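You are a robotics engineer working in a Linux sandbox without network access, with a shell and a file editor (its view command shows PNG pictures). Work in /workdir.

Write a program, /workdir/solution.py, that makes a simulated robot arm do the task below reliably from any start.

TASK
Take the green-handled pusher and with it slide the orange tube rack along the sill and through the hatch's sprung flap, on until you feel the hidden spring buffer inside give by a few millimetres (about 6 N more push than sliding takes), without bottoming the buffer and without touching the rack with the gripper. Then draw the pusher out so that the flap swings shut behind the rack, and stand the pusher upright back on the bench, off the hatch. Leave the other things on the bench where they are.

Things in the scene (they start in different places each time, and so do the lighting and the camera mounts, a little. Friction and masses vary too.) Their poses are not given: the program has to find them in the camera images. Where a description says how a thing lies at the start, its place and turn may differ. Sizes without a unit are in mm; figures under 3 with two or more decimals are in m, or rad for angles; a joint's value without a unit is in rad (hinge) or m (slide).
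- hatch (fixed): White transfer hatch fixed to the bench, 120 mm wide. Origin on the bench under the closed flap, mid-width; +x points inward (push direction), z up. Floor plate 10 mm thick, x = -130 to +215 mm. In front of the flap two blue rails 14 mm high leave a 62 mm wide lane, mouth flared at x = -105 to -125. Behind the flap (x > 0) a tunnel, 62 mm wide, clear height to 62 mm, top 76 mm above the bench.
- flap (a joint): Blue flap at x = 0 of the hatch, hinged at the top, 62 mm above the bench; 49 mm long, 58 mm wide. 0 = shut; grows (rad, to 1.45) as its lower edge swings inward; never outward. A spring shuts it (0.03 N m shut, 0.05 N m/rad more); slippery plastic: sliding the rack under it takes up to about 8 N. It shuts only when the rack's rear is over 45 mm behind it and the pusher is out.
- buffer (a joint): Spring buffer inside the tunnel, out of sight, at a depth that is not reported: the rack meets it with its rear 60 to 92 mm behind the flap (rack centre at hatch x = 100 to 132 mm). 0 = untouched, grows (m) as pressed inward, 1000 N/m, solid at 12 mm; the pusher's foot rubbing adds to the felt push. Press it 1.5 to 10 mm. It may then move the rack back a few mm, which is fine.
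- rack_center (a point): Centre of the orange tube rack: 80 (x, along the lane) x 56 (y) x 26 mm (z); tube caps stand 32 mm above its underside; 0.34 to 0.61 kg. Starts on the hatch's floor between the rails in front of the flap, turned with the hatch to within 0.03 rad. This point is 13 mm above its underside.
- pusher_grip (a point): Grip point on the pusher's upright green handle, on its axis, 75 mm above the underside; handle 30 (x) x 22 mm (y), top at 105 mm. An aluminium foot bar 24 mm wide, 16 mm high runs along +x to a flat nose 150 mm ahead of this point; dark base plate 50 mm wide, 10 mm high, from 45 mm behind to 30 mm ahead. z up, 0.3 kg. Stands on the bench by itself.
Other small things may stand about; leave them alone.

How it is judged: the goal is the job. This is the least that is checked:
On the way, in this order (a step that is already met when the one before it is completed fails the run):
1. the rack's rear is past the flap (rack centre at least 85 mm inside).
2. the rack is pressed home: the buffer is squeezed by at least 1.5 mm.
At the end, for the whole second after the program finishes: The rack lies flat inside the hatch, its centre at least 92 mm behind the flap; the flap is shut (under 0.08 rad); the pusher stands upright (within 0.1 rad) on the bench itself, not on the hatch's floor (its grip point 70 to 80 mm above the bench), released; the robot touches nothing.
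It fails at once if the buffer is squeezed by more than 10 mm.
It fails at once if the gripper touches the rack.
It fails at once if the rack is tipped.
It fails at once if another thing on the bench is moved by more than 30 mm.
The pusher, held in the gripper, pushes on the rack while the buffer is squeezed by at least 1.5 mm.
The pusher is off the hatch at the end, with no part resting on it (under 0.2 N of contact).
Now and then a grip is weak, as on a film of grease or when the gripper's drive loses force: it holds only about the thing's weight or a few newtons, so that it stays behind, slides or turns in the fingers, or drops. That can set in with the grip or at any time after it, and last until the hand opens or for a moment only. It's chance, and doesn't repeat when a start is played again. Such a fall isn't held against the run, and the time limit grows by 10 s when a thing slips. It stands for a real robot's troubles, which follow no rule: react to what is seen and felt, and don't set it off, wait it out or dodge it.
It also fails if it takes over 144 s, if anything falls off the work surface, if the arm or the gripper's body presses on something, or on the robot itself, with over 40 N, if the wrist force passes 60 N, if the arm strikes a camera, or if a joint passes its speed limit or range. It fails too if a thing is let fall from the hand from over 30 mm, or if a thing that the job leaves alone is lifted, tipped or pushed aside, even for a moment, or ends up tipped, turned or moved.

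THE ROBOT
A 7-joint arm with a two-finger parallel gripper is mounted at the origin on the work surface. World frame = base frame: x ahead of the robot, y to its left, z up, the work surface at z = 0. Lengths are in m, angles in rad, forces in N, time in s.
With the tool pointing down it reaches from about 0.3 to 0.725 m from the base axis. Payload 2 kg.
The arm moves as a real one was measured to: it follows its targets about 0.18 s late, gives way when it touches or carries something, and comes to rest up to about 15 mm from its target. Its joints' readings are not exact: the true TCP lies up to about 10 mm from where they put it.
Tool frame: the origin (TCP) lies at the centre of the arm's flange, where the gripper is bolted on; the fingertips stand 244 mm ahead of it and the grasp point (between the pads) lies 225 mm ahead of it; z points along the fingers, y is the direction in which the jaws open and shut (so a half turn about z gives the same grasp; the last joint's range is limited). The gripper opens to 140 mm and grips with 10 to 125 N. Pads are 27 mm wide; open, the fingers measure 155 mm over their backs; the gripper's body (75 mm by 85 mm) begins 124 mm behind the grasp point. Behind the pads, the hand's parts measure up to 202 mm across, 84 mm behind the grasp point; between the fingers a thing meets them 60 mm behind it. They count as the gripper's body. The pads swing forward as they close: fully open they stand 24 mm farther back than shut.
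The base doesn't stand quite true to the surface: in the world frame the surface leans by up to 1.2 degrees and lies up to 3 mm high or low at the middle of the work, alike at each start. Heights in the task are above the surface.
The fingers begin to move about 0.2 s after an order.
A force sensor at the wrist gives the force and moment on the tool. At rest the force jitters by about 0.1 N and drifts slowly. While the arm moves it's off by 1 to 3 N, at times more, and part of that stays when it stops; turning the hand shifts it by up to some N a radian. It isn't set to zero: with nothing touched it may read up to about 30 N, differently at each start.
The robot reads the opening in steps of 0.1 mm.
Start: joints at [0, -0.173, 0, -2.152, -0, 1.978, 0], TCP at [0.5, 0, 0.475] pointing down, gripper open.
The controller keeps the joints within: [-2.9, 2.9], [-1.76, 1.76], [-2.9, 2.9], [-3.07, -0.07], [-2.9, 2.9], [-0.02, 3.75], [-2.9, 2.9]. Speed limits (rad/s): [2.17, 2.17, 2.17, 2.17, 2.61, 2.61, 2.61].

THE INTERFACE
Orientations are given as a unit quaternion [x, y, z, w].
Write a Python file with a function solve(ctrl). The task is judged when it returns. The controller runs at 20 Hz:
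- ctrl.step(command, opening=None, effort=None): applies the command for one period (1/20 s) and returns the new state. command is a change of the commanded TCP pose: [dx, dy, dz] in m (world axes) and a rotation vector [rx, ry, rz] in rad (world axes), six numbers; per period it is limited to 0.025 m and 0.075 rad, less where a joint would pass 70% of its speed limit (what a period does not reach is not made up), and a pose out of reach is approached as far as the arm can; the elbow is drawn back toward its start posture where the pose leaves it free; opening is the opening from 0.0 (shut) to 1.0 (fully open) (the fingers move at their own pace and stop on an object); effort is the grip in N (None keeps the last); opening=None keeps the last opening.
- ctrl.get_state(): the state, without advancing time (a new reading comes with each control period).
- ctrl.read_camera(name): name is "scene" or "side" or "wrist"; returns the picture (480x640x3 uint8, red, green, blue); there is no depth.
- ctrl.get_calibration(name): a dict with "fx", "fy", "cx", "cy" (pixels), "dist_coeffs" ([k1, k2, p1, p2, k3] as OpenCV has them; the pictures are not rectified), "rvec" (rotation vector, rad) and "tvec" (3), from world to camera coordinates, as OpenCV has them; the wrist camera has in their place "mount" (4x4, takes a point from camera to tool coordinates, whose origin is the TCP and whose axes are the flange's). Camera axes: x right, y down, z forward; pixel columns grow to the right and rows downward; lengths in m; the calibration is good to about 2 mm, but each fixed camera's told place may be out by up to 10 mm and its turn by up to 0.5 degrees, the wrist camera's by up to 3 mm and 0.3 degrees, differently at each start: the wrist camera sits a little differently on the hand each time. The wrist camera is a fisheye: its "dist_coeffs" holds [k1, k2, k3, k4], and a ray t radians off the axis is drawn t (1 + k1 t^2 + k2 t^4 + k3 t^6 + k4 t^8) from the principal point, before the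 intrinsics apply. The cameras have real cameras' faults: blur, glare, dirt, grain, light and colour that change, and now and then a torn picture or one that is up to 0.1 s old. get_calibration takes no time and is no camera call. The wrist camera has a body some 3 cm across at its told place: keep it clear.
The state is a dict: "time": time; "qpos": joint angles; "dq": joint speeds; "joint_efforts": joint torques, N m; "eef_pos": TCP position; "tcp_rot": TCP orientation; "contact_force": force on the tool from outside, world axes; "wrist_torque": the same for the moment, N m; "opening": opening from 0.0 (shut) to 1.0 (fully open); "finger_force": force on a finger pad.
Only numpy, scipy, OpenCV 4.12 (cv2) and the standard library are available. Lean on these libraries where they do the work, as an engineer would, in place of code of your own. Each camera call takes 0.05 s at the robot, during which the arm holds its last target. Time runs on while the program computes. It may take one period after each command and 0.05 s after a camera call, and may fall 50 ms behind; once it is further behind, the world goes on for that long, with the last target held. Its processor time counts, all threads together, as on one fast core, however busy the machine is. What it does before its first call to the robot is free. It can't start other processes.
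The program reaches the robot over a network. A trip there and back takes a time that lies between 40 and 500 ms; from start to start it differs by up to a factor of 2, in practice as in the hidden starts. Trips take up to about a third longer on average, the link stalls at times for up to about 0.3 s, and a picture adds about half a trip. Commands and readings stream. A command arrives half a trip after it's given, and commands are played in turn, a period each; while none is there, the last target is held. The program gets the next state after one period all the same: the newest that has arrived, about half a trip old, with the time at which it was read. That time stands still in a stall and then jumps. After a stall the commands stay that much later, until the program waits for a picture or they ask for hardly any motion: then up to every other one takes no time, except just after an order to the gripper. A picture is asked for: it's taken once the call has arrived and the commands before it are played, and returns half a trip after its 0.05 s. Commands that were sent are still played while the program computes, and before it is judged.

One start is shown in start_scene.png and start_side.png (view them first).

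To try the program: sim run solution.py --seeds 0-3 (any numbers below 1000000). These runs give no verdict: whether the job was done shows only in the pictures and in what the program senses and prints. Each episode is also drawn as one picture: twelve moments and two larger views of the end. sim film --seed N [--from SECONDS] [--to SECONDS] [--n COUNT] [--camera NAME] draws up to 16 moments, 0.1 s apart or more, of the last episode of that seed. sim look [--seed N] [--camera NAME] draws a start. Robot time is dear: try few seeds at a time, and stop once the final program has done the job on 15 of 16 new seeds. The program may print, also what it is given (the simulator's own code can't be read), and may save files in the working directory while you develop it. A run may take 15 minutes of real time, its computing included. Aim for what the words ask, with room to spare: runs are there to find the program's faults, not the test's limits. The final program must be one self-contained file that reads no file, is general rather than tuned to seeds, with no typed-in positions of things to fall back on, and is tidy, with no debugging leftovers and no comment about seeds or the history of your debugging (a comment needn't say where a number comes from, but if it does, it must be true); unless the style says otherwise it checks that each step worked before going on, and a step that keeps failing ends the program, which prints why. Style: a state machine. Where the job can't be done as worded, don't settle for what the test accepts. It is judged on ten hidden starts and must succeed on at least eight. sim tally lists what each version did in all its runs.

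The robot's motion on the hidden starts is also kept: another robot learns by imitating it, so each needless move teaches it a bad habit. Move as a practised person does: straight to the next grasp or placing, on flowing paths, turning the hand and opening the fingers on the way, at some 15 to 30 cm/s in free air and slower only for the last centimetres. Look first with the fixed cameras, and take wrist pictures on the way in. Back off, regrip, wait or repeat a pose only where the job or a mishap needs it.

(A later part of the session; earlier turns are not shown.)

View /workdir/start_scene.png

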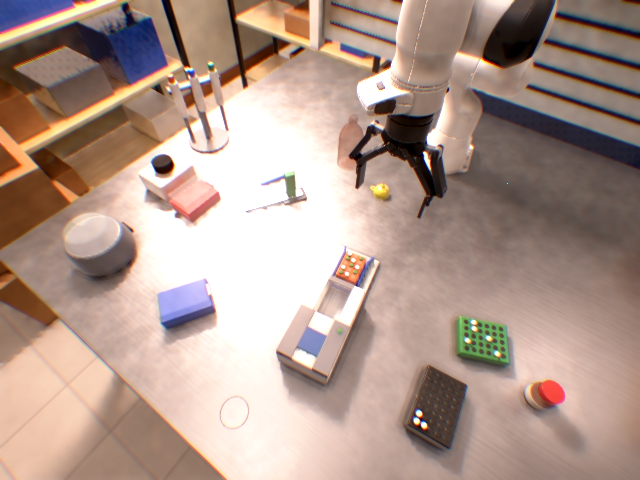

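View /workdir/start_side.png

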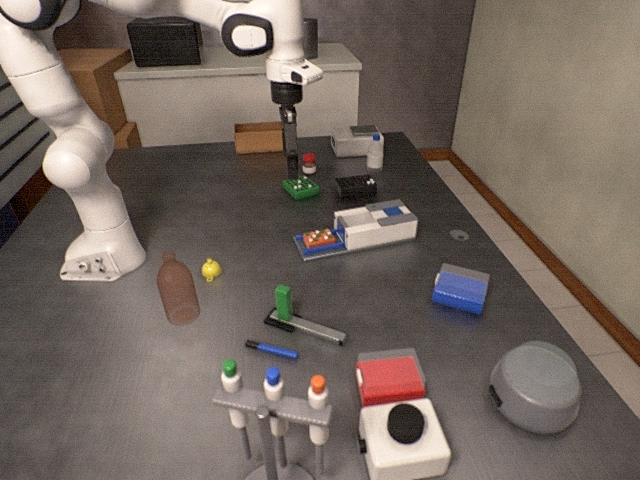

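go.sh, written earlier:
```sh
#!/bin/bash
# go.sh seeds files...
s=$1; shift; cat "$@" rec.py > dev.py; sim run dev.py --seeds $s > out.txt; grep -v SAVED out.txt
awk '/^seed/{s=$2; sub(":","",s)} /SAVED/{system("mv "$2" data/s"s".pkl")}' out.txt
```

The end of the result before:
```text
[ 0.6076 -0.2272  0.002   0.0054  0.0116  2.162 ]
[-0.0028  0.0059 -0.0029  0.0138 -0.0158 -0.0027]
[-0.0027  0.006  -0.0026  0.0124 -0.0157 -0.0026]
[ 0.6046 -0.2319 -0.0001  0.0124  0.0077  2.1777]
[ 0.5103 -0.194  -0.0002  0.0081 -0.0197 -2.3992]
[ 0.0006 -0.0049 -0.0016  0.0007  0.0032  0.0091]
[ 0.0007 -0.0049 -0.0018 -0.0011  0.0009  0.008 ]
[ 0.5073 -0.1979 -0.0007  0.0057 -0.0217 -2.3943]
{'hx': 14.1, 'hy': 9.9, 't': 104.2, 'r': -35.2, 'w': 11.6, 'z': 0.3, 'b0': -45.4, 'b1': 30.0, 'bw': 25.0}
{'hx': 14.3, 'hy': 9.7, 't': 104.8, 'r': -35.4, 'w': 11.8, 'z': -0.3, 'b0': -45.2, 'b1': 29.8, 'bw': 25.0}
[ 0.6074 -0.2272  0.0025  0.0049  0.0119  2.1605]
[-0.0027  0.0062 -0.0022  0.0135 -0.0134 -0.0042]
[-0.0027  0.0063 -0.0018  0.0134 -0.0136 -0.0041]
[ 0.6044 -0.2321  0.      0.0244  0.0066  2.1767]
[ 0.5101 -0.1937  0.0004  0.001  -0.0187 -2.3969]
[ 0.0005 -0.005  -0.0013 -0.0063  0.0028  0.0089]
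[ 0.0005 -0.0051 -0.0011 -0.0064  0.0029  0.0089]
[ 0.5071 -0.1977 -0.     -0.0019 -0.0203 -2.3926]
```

```bash
cd /workdir; python3 - <<'E'
import re
v=open('vis.py').read(); j=open('job.py').read()
v=v.replace("(-14.5, 14.5), (-10.3, 10.3), (16, 105)","(-14.2, 14.2), (-9.9, 9.9), (16, 104.5)").replace("(-36, 150), (-12, 12), (1.5, 16)","(-35.3, 150), (-12, 12), (0.5, 16)")
v='\n'.join(l for l in v.split('\n') if 'DBG' not in l)
v=v.replace("RACK = Shape(","HANDLE, FOOT = Shape(PUSHER_BOXES[:1]), Shape(PUSHER_BOXES[1:2])\nRACK = Shape(")
# single-view fit and score
a=v.index("def edge_score");b=v.index("def hatch_boxes")
v=v[:a]+'''def edge_score(shape, view, place):
    """Mean edge strength, 0 to 1, along the shape's outline."""
    strengths = edge_response(view, *shape.edges(view, place)[1:], np.arange(-1, 2)).max(axis=1)
    return np.tanh(strengths / 0.2).sum() / max(len(strengths), 20)


def fit(shape, view, guess, slack, reaches):
    """Pulls the shape's edges onto those in the picture.

    slack is the doubt about the guess (shift and turn in its own axes); reaches
    are the search widths in pixels, one for each round.
    """
    def changed(amounts):
        return guess @ pose(*np.split(amounts * slack, 2))

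    change = np.zeros(6)
    for reach in reaches:
        offsets = np.arange(-reach, reach + 1)
        points, pixels, normals, sides = shape.edges(view, changed(change))
        if len(points) < 10:
            break
        response = edge_response(view, pixels, normals, sides, offsets)
        before, here, after = response[:, :-2], response[:, 1:-1], response[:, 2:]
        merit = np.sqrt(here) * (here >= before) * (here > after) * np.exp(-(offsets[1:-1] / reach) ** 2)
        best = np.arange(len(points)), merit.argmax(axis=1)
        bend = np.maximum(2 * here[best] - before[best] - after[best], 1e-6)
        shift = offsets[1:-1][best[1]] + (after[best] - before[best]) / (2 * bend)
        good = (merit[best] > 0) & (here[best] > 0.04)
        nudged = np.array([apply(changed(change + 0.01 * axis), points) for axis in np.eye(6)])
        jacobian = np.sum((view.project(nudged) - pixels) * normals, axis=2).T[good] / 0.01
        targets = shift[good] + jacobian @ change
        for scale in np.geomspace(reach, max(reach / 5, 1.0), 6):
            weighted = jacobian.T * 0.3 / (1 + ((jacobian @ change - targets) / scale) ** 2)
            change = np.linalg.solve(weighted @ jacobian + np.eye(6), weighted @ targets)
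    return changed(change)


'''+v[b:]
v=v.replace("[view]","view")
arm=j[:j.index("# ---------------------------------------------------------------- the job")]
open('head.py','w').write(v+'''

# ---------------------------------------------------------------- measuring with the wrist camera


def best_fit(shape, view, guesses, slack, reaches):
    """The best of the fits from several guesses, the earliest in a near tie, and its score."""
    fits = [fit(shape, view, guess, slack, reaches) for guess in guesses]
    scores = np.array([edge_score(shape, view, place) for place in fits])
    best = np.argmax(scores > scores.max() - 0.02)
    return fits[best], scores[best]


def measure_pusher(view, rough, disturbed):
    """The free pusher's pose and the score. A disturbed one may lean with its foot on something."""
    level = level_pose(rough[:3, 3], yaw_of(rough))
    span = 0.6 if disturbed else 0.16
    guesses = []
    for pitch in (0, -0.1, -0.22) if disturbed else (0,):
        lean = pose(rotvec=(0, pitch, 0))
        handle = fit(HANDLE, view, level @ lean, (0.02, 0.02, 1e-3, 1e-3, 1e-3, 1e-3), (40, 24, 12, 5))
        turned = [level_pose(handle[:3, 3], yaw_of(level) + turn) @ lean for turn in np.arange(-span, span, 0.015)]
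        guesses += [handle] + sorted(turned, key=lambda place: -edge_score(PUSHER_OUTLINE, view, place))[:2]
    tilt = 0.05 if disturbed else 0.015
    return best_fit(PUSHER, view, guesses, (0.006, 0.006, 0.008, tilt, tilt, 0.04), (10, 8, 5, 3))


def measure_held_pusher(view, expected):
    """The held pusher's pose and the score. It may have slid down between the pads."""
    guesses = [expected @ pose((0, 0, -drop * MM)) for drop in (0, 12, 25, 40)]
    return best_fit(PUSHER, view, guesses, (0.003, 0.005, 0.004, 0.03, 0.006, 0.01), (16, 8, 5, 3))


def measure_hatch(view, rough):
    """The hatch's pose, the rack's pose in it, and the score."""
    rack = fit(RACK, view, rough @ RACK_START, (0.02, 0.02, 0.002, 0.002, 0.002, 0.06), (36, 20, 10, 5))
    results = []
    for shift in (0, -7 * MM, 7 * MM):
        guess = rack @ inv(RACK_START) @ pose((shift, 0, 0))
        hatch = fit(hatch_shape(inv(guess) @ rack, rack_edges=False), view, guess,
                    (0.006, 0.005, 0.005, 0.012, 0.007, 0.03), (10, 6, 4, 3))
        on_floor = hatch @ pose((*(inv(hatch) @ rack)[:2, 3], RACK_START[2, 3]))
        inside = inv(hatch) @ fit(RACK, view, on_floor, (0.006, 0.004, 1e-4, 1e-4, 1e-4, 0.03), (10, 5, 3))
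        results.append((hatch, inside, edge_score(hatch_shape(inside), view, hatch)))
    return max(results, key=lambda result: result[2])


def flap_is_shut(view, hatch):
    """Whether the foot of the doorway shows the flap's blue, judged against the rails and the bare floor."""
    def blueness(xs, ys, zs):
        points = np.array([(x, side * y, z) for x in xs for y in ys for z in zs for side in (-1, 1)]) * MM
        pixels = view.project(apply(hatch, points))
        return np.median(view.sample(BLUE, pixels) / view.sample(LIGHT, pixels))

    floor = blueness((-15, -25, -35), (20, 24), (10,))
    rails = blueness((-15, -25, -35), (34, 36), (24,))
    doorway = blueness((-1.5,), (18, 21, 24), (24, 28, 32))
    print('  flap', floor, rails, doorway)  #D
    return doorway - floor > 0.25 * (rails - floor)

'''+arm)
E
cat > tail.py <<'E'
# ---------------------------------------------------------------- the job

UP = np.array([0.0, 0.0, 1.0])
NOSE = 150 * MM  # ahead of the handle
HANDLE_WIDTH, OPEN_WIDTH = 30 * MM, 70 * MM
GRIP_FORCE, PUSHER_WEIGHT = 100.0, 3.0
ABOVE_HANDLE = 80 * MM  # rise that takes the fingertips clear of the handle
# Heights of the pusher's underside above the bench.
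CARRY_HEIGHT, MOUTH_HEIGHT, LANE_HEIGHT, FLOOR_HEIGHT = 90 * MM, 45 * MM, 20 * MM, 10 * MM
# Depths of the pusher's nose along the hatch's x axis.
MOUTH_DEPTH, CLEAR_DEPTH, PAST_FLAP_DEPTH = -118 * MM, -45 * MM, 42 * MM
NEAREST_BUFFER, DEEPEST_BUFFER = 60 * MM, 92 * MM
SLIDE_SPEED, FEEL_SPEED = 0.07, 0.015
PRESS_FORCE = 4.0  # the commands under way by then add the rest of about 6 N
JAM_FORCE = 14.0
GOOD_FIT = 0.42
MAX_VISITS = 6


class Slipped(Exception):
    """The pusher is no longer firmly seated in the fingers."""


def turn_to_lane(pusher, lane):
    """The turn that lines the pusher up; near a half turn, the way in which its nose trails."""
    turn = wrap(yaw_of(lane) - yaw_of(pusher))
    nose_leads = turn * pusher[:2, 1] @ (lane[:2, 3] - pusher[:2, 3]) > 0
    return turn - np.copysign(2 * np.pi, turn) if abs(turn) > 2.9 and nose_leads else turn


class Job:
    """The state machine. Each state is a method that returns the next state, or None at the end.

    survey -> approach -> sight -> grasp -> bring -> align -> push -> withdraw -> put_back -> release
    A slip or a jam leads to let_go, and from there through a new grasp to where the job had got.
    """

    def __init__(self, ctrl):
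        self.arm = Arm(ctrl)
        self.hatch = None
        self.pusher = None  # where it last stood
        self.home = None  # where it stood at the start
        self.seat = None  # its intended pose in the hand
        self.held = None  # its measured pose in the hand
        self.loose = False  # the fingers have given way since the last grasp
        self.rack_rear = None  # its depth in the hatch
        self.free_force = None  # the wrist's reading with the pusher touching nothing
        self.felt = []  # (depth, force) while sliding the rack
        self.entered = self.pressed = self.flap_shut = False
        self.trouble = None

    def run(self):
        state, visits = self.survey, Counter()
        while state:
            visits[state] += 1
            if visits[state] > MAX_VISITS:
                print(f"Giving up after {MAX_VISITS} tries at '{state.__name__}': {self.trouble}.")
                return
            note(self, state.__name__)  #D
            try:
                state = state()
            except Slipped:
                state = self.after("the pusher slipped in the fingers", self.let_go)

    def after(self, trouble, state):
        """Reports a trouble and passes on the state that deals with it."""
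        print(f"{self.arm.state['time']:.1f} s: {trouble}.")
        self.trouble = trouble
        return state

    # States

    def survey(self):
        here = self.arm.target
        if here[2, 3] < CARRY_HEIGHT - 20 * MM:
            self.arm.move((level_pose((*here[:2, 3], CARRY_HEIGHT), yaw_of(here)), LIFT_SPEED))
        views = self.arm.fixed_views()
        self.pusher = find_pusher(views)
        if not self.entered:
            self.hatch = find_hatch(views)
        if self.pusher is None or self.hatch is None:
            return self.after("the fixed cameras do not show both an upright pusher and the hatch", self.survey)
        if self.home is None:
            turn = turn_to_lane(self.pusher, self.lane(MOUTH_DEPTH))
            self.seat = level_pose((0, 0, 0), np.copysign(np.pi / 2, -turn))
        return self.approach

    def approach(self):
        self.arm.set_fingers(OPEN_WIDTH)
        self.arm.move((raised(self.pusher @ inv(self.seat), ABOVE_HANDLE), FAST))
        return self.sight

    def sight(self):
        view = self.arm.wrist_view()
        seen, score = measure_pusher(view, self.pusher, disturbed=self.home is not None)
        print('  sight', difference(seen, self.pusher)[[0, 1, 5]], to_vector(seen), round(score, 2)); shot(view, PUSHER, seen)  #D
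        if score < GOOD_FIT:
            return self.after("the wrist camera does not show the pusher where expected", self.survey)
        self.pusher = seen
        if self.home is None:
            self.home = seen
        return self.grasp

    def grasp(self):
        arm = self.arm
        goal = self.pusher @ inv(self.seat)
        height = max(arm.target[2, 3] - goal[2, 3], 0)
        arm.move((goal @ pose((0, 0, 0.6 * height)), 0.16), (goal @ pose((0, 0, 0.2 * height)), 0.16), (goal, 0.07))
        arm.set_fingers(0, GRIP_FORCE)
        closed = arm.wait_for(self.grip_is_firm)
        offset = to_vector(inv(arm.hand @ self.seat) @ self.pusher)
        print('  grasp', offset, arm.width, round(arm.state['finger_force']))  #D
        if not closed or abs(offset[1]) > 10 * MM:
            self.open_fingers()
            return self.after("the fingers did not close firmly and squarely on the handle", self.sight)
        # The pads centre and square the handle; it keeps its side offset, its height and its roll.
        self.held = self.seat @ from_vector(offset * (0, 1, 1, 1, 0, 0))
        self.loose = False
        arm.load = PUSHER_WEIGHT
        if self.flap_shut:
            return self.put_back
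        return self.withdraw if self.pressed else self.bring

    def bring(self):
        if self.in_lane():
            self.carry((self.lane(min(self.nose()[0], PAST_FLAP_DEPTH) - 5 * MM), SLIDE_SPEED))
        else:
            self.carry((self.lifted(), LIFT_SPEED), (self.lane(MOUTH_DEPTH, CARRY_HEIGHT), FAST),
                       (self.lane(MOUTH_DEPTH, MOUTH_HEIGHT), 0.12))
        return self.align

    def align(self):
        view = self.arm.wrist_view()
        self.check_hold(view)
        if not self.entered:
            view.hide(apply(self.arm.hand @ self.held, FOOT.points))
            hatch, rack, score = measure_hatch(view, self.hatch)
            print('  hatch', difference(hatch, self.hatch)[[0, 1, 5]], to_vector(hatch), to_vector(rack)[[0, 1, 5]], round(score, 2)); shot(view, hatch_shape(rack), hatch)  #D
            if score < GOOD_FIT:
                return self.after("the wrist camera does not show the hatch where expected", self.align)
            self.hatch, self.rack_rear = hatch, rack[0, 3] - RACK.halves[0, 0]
            self.free_force = self.arm.force
        return self.push

    def push(self):
        """Slides the rack in and feels for the buffer. The targets run on past it, as the arm yields."""
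        self.entered = True
        slow_from = NEAREST_BUFFER - 5 * MM
        touch = min(self.rack_rear, slow_from)
        behind = min(touch - 10 * MM, self.nose()[0] + 15 * MM)
        path = self.pusher_path((self.lane(behind), SLIDE_SPEED), (self.lane(touch), SLIDE_SPEED / 2),
                                (self.lane(slow_from), SLIDE_SPEED), (self.lane(DEEPEST_BUFFER + 60 * MM), FEEL_SPEED))
        for target in path:
            self.step_holding(target, yielding=self.hatch[:3, 0])
            depth, force = self.nose()[0], (self.free_force - self.arm.force) @ self.hatch[:3, 0]
            if self.loose or force > JAM_FORCE or depth > DEEPEST_BUFFER + 12 * MM:
                break
            if self.feels_buffer(depth, force):
                self.pressed = True
                return self.withdraw
        self.carry((self.lane(self.nose()[0] - 10 * MM), 0.15))
        return self.after("the grip gave way in the push" if self.loose else "the push did not find the buffer",
                          self.let_go)

    def withdraw(self):
        self.carry((self.lane(min(self.nose()[0], DEEPEST_BUFFER) - 10 * MM), 0.15), (self.lane(CLEAR_DEPTH), 0.12))
        view = self.arm.wrist_view()
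        self.check_hold(view)
        self.flap_shut = flap_is_shut(view, self.hatch)
        if not self.flap_shut:
            self.pressed = False
            return self.after("the flap has not shut behind the rack", self.push)
        return self.put_back

    def put_back(self):
        """Takes the pusher to where it stood at the start and lowers it until the bench bears it."""
        path = self.pusher_path((self.lifted(), LIFT_SPEED), (raised(self.home, CARRY_HEIGHT), FAST),
                                (raised(self.home, 12 * MM), 0.15), (raised(self.home, -4 * MM), 0.035),
                                (raised(self.home, -25 * MM), 0.008))
        hanging = [self.arm.force[2]]
        for target in path:
            self.step_holding(target, yielding=UP)
            self.pusher = self.arm.hand @ self.held
            offset, force = difference(self.pusher, self.home), self.arm.force[2]
            low = norm(offset[:2]) < 30 * MM and offset[2] < 12 * MM
            if force - np.median(hanging[-15:]) > (0.8 if low else 4.0) * PUSHER_WEIGHT and norm(offset[:2]) < 30 * MM:
                print('  placed', offset)  #D
                return self.release
            if not low:
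                hanging.append(force)
        if offset[2] > 0:
            return self.after("the pusher did not come down to the bench", self.put_back)
        return self.release

    def release(self):
        if not self.open_fingers():
            return self.after("the fingers did not open", self.release)
        self.arm.move((raised(self.arm.target, self.home[2, 3] + ABOVE_HANDLE - self.arm.target[2, 3]), LIFT_SPEED))
        view = self.arm.wrist_view()
        self.pusher, score = measure_pusher(view, self.home, disturbed=True)
        print('  final', difference(self.pusher, self.home), round(score, 2)); shot(view, PUSHER, self.pusher)  #D
        if score < GOOD_FIT:
            return self.after("the wrist camera does not show the pusher where it was put", self.survey)
        x, y, _ = apply(inv(self.hatch) @ self.pusher, PUSHER.points).T
        if tilt_of(self.pusher) > 0.08 or np.any((x > -130 * MM) & (np.abs(y) < 60 * MM)):
            return self.after("the pusher does not stand upright and off the hatch", self.grasp)
        print("Done: the rack is pressed home, the flap is shut and the pusher stands on the bench.")
        return None

    def let_go(self):
        """Sets down a pusher that is still between the fingers, and opens them for a new grasp."""
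        arm = self.arm
        if arm.width > HANDLE_WIDTH / 2:
            here = arm.target @ self.held
            self.pusher = level_pose((*here[:2, 3], self.hatch[2, 3] + FLOOR_HEIGHT * self.in_lane()), yaw_of(here))
            arm.follow(self.pusher_path((self.pusher, 0.06)), yielding=UP)
        between_fingers = arm.width > HANDLE_WIDTH / 2
        if not self.open_fingers():
            return self.after("the fingers did not open", self.let_go)
        return self.sight if between_fingers else self.survey

    # Geometry

    def lane(self, depth, height=LANE_HEIGHT):
        """The pusher's pose in line with the lane, its nose at the given depth."""
        return self.hatch @ pose((depth - NOSE, 0, height))

    def lifted(self):
        """The held pusher, level, at carrying height straight above where it is."""
        here = self.arm.target @ self.held
        return level_pose((*here[:2, 3], CARRY_HEIGHT), yaw_of(here))

    def nose(self):
        """The held pusher's nose in the hatch's frame."""
        return apply(inv(self.hatch) @ self.arm.hand @ self.held, (NOSE, 0, 0))

    def in_lane(self):
        depth, aside, _ = self.nose()
        return self.entered and MOUTH_DEPTH < depth < self.rack_rear + 8 * MM and abs(aside) < 30 * MM

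    # Holding and feeling

    def grip_is_firm(self):
        return abs(self.arm.width - HANDLE_WIDTH) < 4 * MM and self.arm.state["finger_force"] > GRIP_FORCE / 4

    def step_holding(self, target, yielding=None):
        self.arm.step(target, yielding)
        note(self)  #D
        if self.arm.width < HANDLE_WIDTH / 2:
            raise Slipped
        self.loose = self.loose or not self.grip_is_firm()

    def pusher_path(self, *legs):
        """The hand's targets for legs of (pusher pose, speed)."""
        return self.arm.path(*[(place @ inv(self.held), speed) for place, speed in legs])

    def carry(self, *legs):
        for target in self.pusher_path(*legs):
            self.step_holding(target)

    def check_hold(self, view):
        """Measures the pusher's pose in the hand, and raises Slipped if the grip cannot be trusted."""
        expected = self.arm.hand @ self.held
        seen, score = measure_held_pusher(view, expected)
        print('  hold', to_vector(inv(expected) @ seen), round(score, 2), self.loose); shot(view, PUSHER, seen)  #D
        if score < GOOD_FIT:
            raise Slipped
        self.held = inv(self.arm.hand) @ seen
        shift = difference(seen, expected)
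        if self.loose or not self.grip_is_firm() or np.any(np.abs(shift) > (0.01, 0.01, 0.007, 0.06, 0.06, 0.06)):
            raise Slipped

    def feels_buffer(self, depth, force):
        """Notes the push, and tells whether it has risen steeply over that of the last stretch of sliding."""
        if depth > max(PAST_FLAP_DEPTH, self.rack_rear - 2 * MM):
            self.felt.append((depth, force))
        self.rack_rear = max(self.rack_rear, depth)
        sliding = [push for place, push in self.felt if 6 * MM < depth - place < 16 * MM]
        if sliding and force - np.median(sliding) > PRESS_FORCE: print('  press %.4f %.1f %.1f' % (depth, force, np.median(sliding)))  #D
        return len(sliding) > 0 and depth > NEAREST_BUFFER - 3 * MM and force - np.median(sliding) > PRESS_FORCE

    def open_fingers(self):
        self.arm.load = 0.0
        self.arm.set_fingers(OPEN_WIDTH)
        return self.arm.wait_for(lambda: self.arm.width > HANDLE_WIDTH + 15 * MM, yielding=UP)


def solve(ctrl):
    cv2.setNumThreads(1)
    Job(ctrl).run()
E
python3 - <<'E'
s=open('/workdir/head.py').read()+open('/workdir/tail.py').read()
s=s.replace("FAST, TURN_RATE = 0.25, 1.15  # m/s and rad/s in free air","FAST, LIFT_SPEED, TURN_RATE = 0.25, 0.2, 1.15  # m/s and rad/s in free air")
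a=s.index("    def pause(");b=s.index("    def picture(")
s=s[:a]+'''    def follow(self, targets, yielding=None):
        for target in targets:
            self.step(target, yielding)

    def move(self, *legs):
        self.follow(self.path(*legs))

    def wait_for(self, condition, yielding=None, timeout=1.6):
        """Holds still until the condition is met. False if it is not met in time."""
        for _ in range(round(timeout / PERIOD)):
            self.step(self.target, yielding)
            if condition():
                return True
        return False

'''+s[b:]
s=s.replace("self.follow(self.pause(0.25))","self.follow([self.target] * 5)  # lets the lagging arm come to rest")
open('/workdir/main.py','w').write(s)
j=open('/workdir/job.py').read()
r=open('/workdir/rec.py').read()
open('/workdir/rec.py','w').write('\n'+j[j.index('def note'):j.index('def solve')].replace("job.name = name","job.name = name; REC.phase=(name,len(REC.log))")+r)
E
./go.sh 3-8 main.py; python3 an.py 3 4 5 6 7 8
```

View /workdir/p.png

View /workdir/t.png

```text
seed 3: ran (63.02 s, 0.5 s of it while the program computed)
  peaks (forces smoothed over 0.04 s; joint_speed as a share of its limit): {'wrist_N': 8.72, 'joint_speed': 0.32}
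  printed:
    0.0 survey
    1.2 approach
    2.9 sight
      sight [ 0.0003 -0.008  -0.0044] [ 0.5263 -0.1739  0.0031 -0.0111 -0.0186 -1.6106] 0.76
    4.0 grasp
      grasp [ 0.0008 -0.0074 -0.0025  0.0012 -0.0017 -0.0013] 0.028200000000000003 98
    6.0 bring
    8.8 align
      hold [ 0.0007 -0.0004  0.0004  0.0085  0.0027  0.0016] 0.75 False
      hatch [0.0046 0.0085 0.0333] [ 0.6304  0.0479 -0.      0.0024  0.0001  0.0484] [-0.0648  0.0001  0.0073] 0.51
    9.8 push
      press 0.0731 5.7 1.5
    16.9 withdraw
      hold [-0.0002  0.      0.0005  0.0026  0.0025  0.0027] 0.7 False
      flap -0.029317632 0.39331353 -0.019861482
    19.7 s: the flap has not shut behind the rack.
    19.7 push
      press 0.0732 5.9 1.5
    25.5 withdraw
      hold [-0.0001 -0.      0.0002  0.0005  0.0014  0.0004] 0.68 False
      flap -0.023049524 0.37689936 -0.011333276
    28.2 s: the flap has not shut behind the rack.
    28.2 push
      press 0.0730 5.6 1.5
    33.8 withdraw
      hold [-0.     -0.0001  0.     -0.0008  0.0004 -0.001 ] 0.7 False
      flap -0.023048902 0.40182608 -0.019113135
    36.5 s: the flap has not shut behind the rack.
    36.5 push
      press 0.0728 5.7 1.6
    42.1 withdraw
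      hold [-0.      0.0001 -0.0001  0.0007 -0.0002  0.0009] 0.68 False
      flap -0.021483157 0.3773601 -0.010668592
    44.7 s: the flap has not shut behind the rack.
    44.7 push
      press 0.0730 5.7 1.5
    50.4 withdraw
      hold [ 0.     -0.      0.0001  0.      0.0001 -0.0005] 0.68 False
      flap -0.022552 0.38617498 -0.011711257
    53.0 s: the flap has not shut behind the rack.
    53.0 push
      press 0.0730 5.8 1.5
    58.7 withdraw
      hold [-0.      0.      0.      0.0001  0.0001  0.0006] 0.68 False
      flap -0.023557981 0.37952235 -0.009827112
    61.4 s: the flap has not shut behind the rack.
    Giving up after 6 tries at 'push': the flap has not shut behind the rack.
seed 4: ran (79.23 s, 0.54 s of it while the program computed)
  peaks (forces smoothed over 0.04 s; joint_speed as a share of its limit): {'wrist_N': 8.95, 'joint_speed': 0.38}
  printed:
    0.0 survey
    1.4 approach
    3.9 sight
      sight [ 0.0082 -0.0042 -0.0053] [ 0.5746 -0.253  -0.0013  0.0111 -0.001   2.7426] 0.75
    5.3 grasp
      grasp [ 0.0044  0.0047  0.0002 -0.0031 -0.0047 -0.0007] 0.0287 98
    7.5 bring
    11.7 align
      hold [ 0.0014 -0.0029 -0.0014  0.0006 -0.0099  0.0054] 0.7 False
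      hatch [0.0016 0.0068 0.0208] [ 0.7113  0.0046 -0.0022  0.0001 -0.0004 -0.1612] [-0.0598 -0.0033  0.0067] 0.45
    12.9 push
      press 0.0979 5.0 1.0
    21.5 withdraw
      hold [ 0.0001 -0.     -0.     -0.0003 -0.0019  0.0002] 0.69 False
      flap 0.0009949547 0.46059838 0.005904507
    24.5 s: the flap has not shut behind the rack.
    24.5 push
      press 0.0979 5.1 1.0
    32.0 withdraw
      hold [ 0.      0.      0.0001  0.0021 -0.0006 -0.    ] 0.69 False
      flap 0.008994638 0.4640151 0.0066412333
    35.1 s: the flap has not shut behind the rack.
    35.1 push
      press 0.0981 5.0 1.0
    42.7 withdraw
      hold [ 0.     -0.     -0.0001 -0.0004 -0.0004 -0.0001] 0.69 False
      flap 0.0025609974 0.47725543 0.010678104
    45.9 s: the flap has not shut behind the rack.
    45.9 push
      press 0.0980 5.0 1.0
    53.4 withdraw
      hold [-0.     -0.      0.0001  0.0007 -0.0002 -0.0001] 0.69 False
      flap 0.0023473129 0.45921797 0.015008347
    56.7 s: the flap has not shut behind the rack.
    56.7 push
      press 0.0979 5.0 1.0
    64.1 withdraw
      hold [-0.      0.      0.      0.0013 -0.     -0.    ] 0.69 False
      flap 0.00727016 0.4504943 0.009102149
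    67.0 s: the flap has not shut behind the rack.
    67.0 push
      press 0.0979 5.1 1.0
    74.5 withdraw
      hold [ 0.     -0.0001 -0.0001 -0.004   0.0003  0.0018] 0.69 False
      flap 0.007902956 0.47465223 0.0018266581
    77.6 s: the flap has not shut behind the rack.
    Giving up after 6 tries at 'push': the flap has not shut behind the rack.
seed 5: ran (27.72 s, 0.68 s of it while the program computed)
  peaks (forces smoothed over 0.04 s; joint_speed as a share of its limit): {'wrist_N': 8.93, 'joint_speed': 0.52}
  printed:
    0.0 survey
    1.1 approach
    2.9 sight
      sight [ 0.0014 -0.0054 -0.019 ] [ 0.4617 -0.2064  0.0013  0.0051  0.0213  1.3545] 0.75
    3.8 grasp
      grasp [ 0.0011  0.0038 -0.0003  0.0007  0.0073 -0.0064] 0.0286 98
    5.7 bring
    8.7 align
      hold [-0.0002 -0.0012 -0.0012 -0.0006 -0.0012 -0.0005] 0.71 False
      hatch [ 0.0213 -0.0037 -0.0031] [ 0.7295  0.1851  0.0009 -0.0049 -0.0037 -0.0847] [-0.0661  0.0024  0.0089] 0.71
    9.6 push
      press 0.0632 5.8 1.6
    16.4 withdraw
      hold [-0.      0.0002  0.0002  0.0013 -0.0005 -0.0004] 0.68 False
      flap -0.0044946526 0.5303235 0.47336757
    18.9 put_back
      placed [-0.0001 -0.0021  0.0023 -0.0137 -0.0003  0.0019]
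    23.4 release
      final [-0.0008 -0.0037 -0.0002  0.0012  0.0089 -0.0035] 0.76
    Done: the rack is pressed home, the flap is shut and the pusher stands on the bench.
seed 6: ran (21.69 s, 2.23 s of it while the program computed)
  peaks (forces smoothed over 0.04 s; joint_speed as a share of its limit): {'wrist_N': 1.64, 'joint_speed': 0.56}
  printed:
    0.0 survey
    0.9 approach
    3.1 sight
      sight [0.0024 0.0033 0.031 ] [ 0.366  -0.2334  0.0072 -0.0227  0.002  -0.2704] 0.3
    4.0 s: the wrist camera does not show the pusher where expected.
    4.0 survey
    5.4 approach
    6.2 sight
      sight [0.0003 0.0008 0.0443] [ 0.3649 -0.2352  0.0088 -0.0308  0.0022 -0.2744] 0.33
    7.1 s: the wrist camera does not show the pusher where expected.
    7.1 survey
    8.5 approach
    9.4 sight
      sight [ 0.0001 -0.0004  0.0608] [ 0.3648 -0.2361  0.0104 -0.0342 -0.0025 -0.2623] 0.31
    10.4 s: the wrist camera does not show the pusher where expected.
    10.4 survey
    11.7 approach
    12.6 sight
      sight [ 0.0032  0.0077 -0.0007] [ 0.3671 -0.2287  0.0058  0.0185 -0.0015 -0.31  ] 0.31
    13.6 s: the wrist camera does not show the pusher where expected.
    13.6 survey
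    15.0 approach
    15.9 sight
      sight [-0.0004 -0.0002  0.0302] [ 0.3642 -0.2361  0.009  -0.0371  0.0016 -0.2632] 0.31
    16.8 s: the wrist camera does not show the pusher where expected.
    16.8 survey
    18.3 approach
    19.2 sight
      sight [0.0021 0.0071 0.0099] [ 0.3668 -0.2286  0.0032  0.012   0.0006 -0.3113] 0.31
    20.1 s: the wrist camera does not show the pusher where expected.
    Giving up after 6 tries at 'survey': the wrist camera does not show the pusher where expected.
seed 7: ran (16.24 s, 1.05 s of it while the program computed)
  peaks (forces smoothed over 0.04 s; joint_speed as a share of its limit): {'wrist_N': 6.66, 'joint_speed': 0.5}
  printed:
    0.0 survey
    1.2 approach
    2.8 sight
      sight [ 0.0096 -0.0163 -0.0185] [ 0.4612 -0.1912  0.0025  0.0007  0.0189  0.7475] 0.65
    3.9 grasp
      grasp [-0.0003  0.0023  0.0031 -0.0061  0.0058  0.0018] 0.0287 94
    5.9 bring
    8.2 align
      hold [-0.0017  0.0014 -0.     -0.0026  0.0008 -0.0018] 0.69 False
      hatch [-0.0085 -0.0059  0.0228] [ 0.6759  0.0086  0.0027 -0.014  -0.0021 -0.1173] [-0.0605  0.0016 -0.0193] 0.39
    9.2 s: the wrist camera does not show the hatch where expected.
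    9.2 align
      hold [ 0.      0.0001  0.0002 -0.0028  0.0006 -0.001 ] 0.69 False
      hatch [-0.0137 -0.0063  0.0305] [ 0.6707  0.0082 -0.0014 -0.02    0.001  -0.1096] [-0.0545  0.0027 -0.0041] 0.37
    10.3 s: the wrist camera does not show the hatch where expected.
    10.3 align
      hold [-0.      0.      0.      0.0009  0.0003 -0.0007] 0.7 False
      hatch [-0.0139 -0.0072  0.0325] [ 0.6705  0.0073 -0.0008 -0.0215  0.001  -0.1076] [-0.054   0.0008 -0.0423] 0.39
    11.3 s: the wrist camera does not show the hatch where expected.
    11.3 align
      hold [ 0.      0.      0.0001  0.0001 -0.0003  0.0002] 0.69 False
      hatch [-0.0139 -0.0073  0.0344] [ 0.6705  0.0072 -0.0018 -0.0231  0.0018 -0.1057] [-0.0541  0.0028 -0.0073] 0.37
    12.5 s: the wrist camera does not show the hatch where expected.
    12.5 align
      hold [-0.     -0.     -0.0001  0.0004 -0.0001  0.0009] 0.7 False
      hatch [-0.0135 -0.0073  0.0309] [ 0.6709  0.0071 -0.0014 -0.0223  0.0016 -0.1092] [-0.0548  0.0026 -0.0029] 0.37
    13.5 s: the wrist camera does not show the hatch where expected.
    13.5 align
      hold [ 0.     -0.     -0.     -0.001   0.0002  0.0003] 0.7 False
      hatch [-0.0136 -0.0073  0.0292] [ 0.6708  0.0072 -0.0017 -0.0218  0.0011 -0.1109] [-0.0547  0.0012 -0.0388] 0.39
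    14.6 s: the wrist camera does not show the hatch where expected.
    Giving up after 6 tries at 'align': the wrist camera does not show the hatch where expected.
seed 8: ran (33.75 s, 0.75 s of it while the program computed)
  peaks (forces smoothed over 0.04 s; joint_speed as a share of its limit): {'wrist_N': 8.92, 'joint_speed': 0.31}
  printed:
    0.0 survey
    1.4 approach
    4.0 sight
      sight [ 0.0014  0.0006 -0.0019] [ 0.5334 -0.3908  0.0022  0.0012  0.0134  0.6891] 0.75
    5.3 grasp
      grasp [-0.0058 -0.0028  0.0004 -0.0115  0.0043 -0.0009] 0.0286 90
    7.4 bring
    10.6 align
      hold [-0.0026  0.0001 -0.0022 -0.0025  0.0028 -0.0024] 0.67 False
      hatch [0.0157 0.0066 0.0216] [ 0.7197  0.1038  0.0022 -0.0023 -0.006   0.1167] [-0.066  -0.0009 -0.0171] 0.66
    11.9 push
      press 0.0888 5.7 1.4
    20.4 withdraw
      hold [-0.0001 -0.      0.0003 -0.0016  0.0013  0.0007] 0.7 False
      flap -0.03153319 0.33703053 0.3993401
    23.6 put_back
      placed [ 0.0013  0.0047 -0.0017  0.0004 -0.0035 -0.0024]
    28.8 release
      final [ 0.0008  0.0026 -0.0022 -0.0066  0.0034 -0.0049] 0.75
    Done: the rack is pressed home, the flap is shut and the pusher stands on the bench.
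seed 3 drawn, picture: /workdir/pics/film_37_3.png
seed 4 drawn, picture: /workdir/pics/film_37_4.png
seed 5 drawn, picture: /workdir/pics/film_37_5.png
seed 6 drawn, picture: /workdir/pics/film_37_6.png
seed 7 drawn, picture: /workdir/pics/film_37_7.png
seed 8 drawn, picture: /workdir/pics/film_37_8.png
6 run
```

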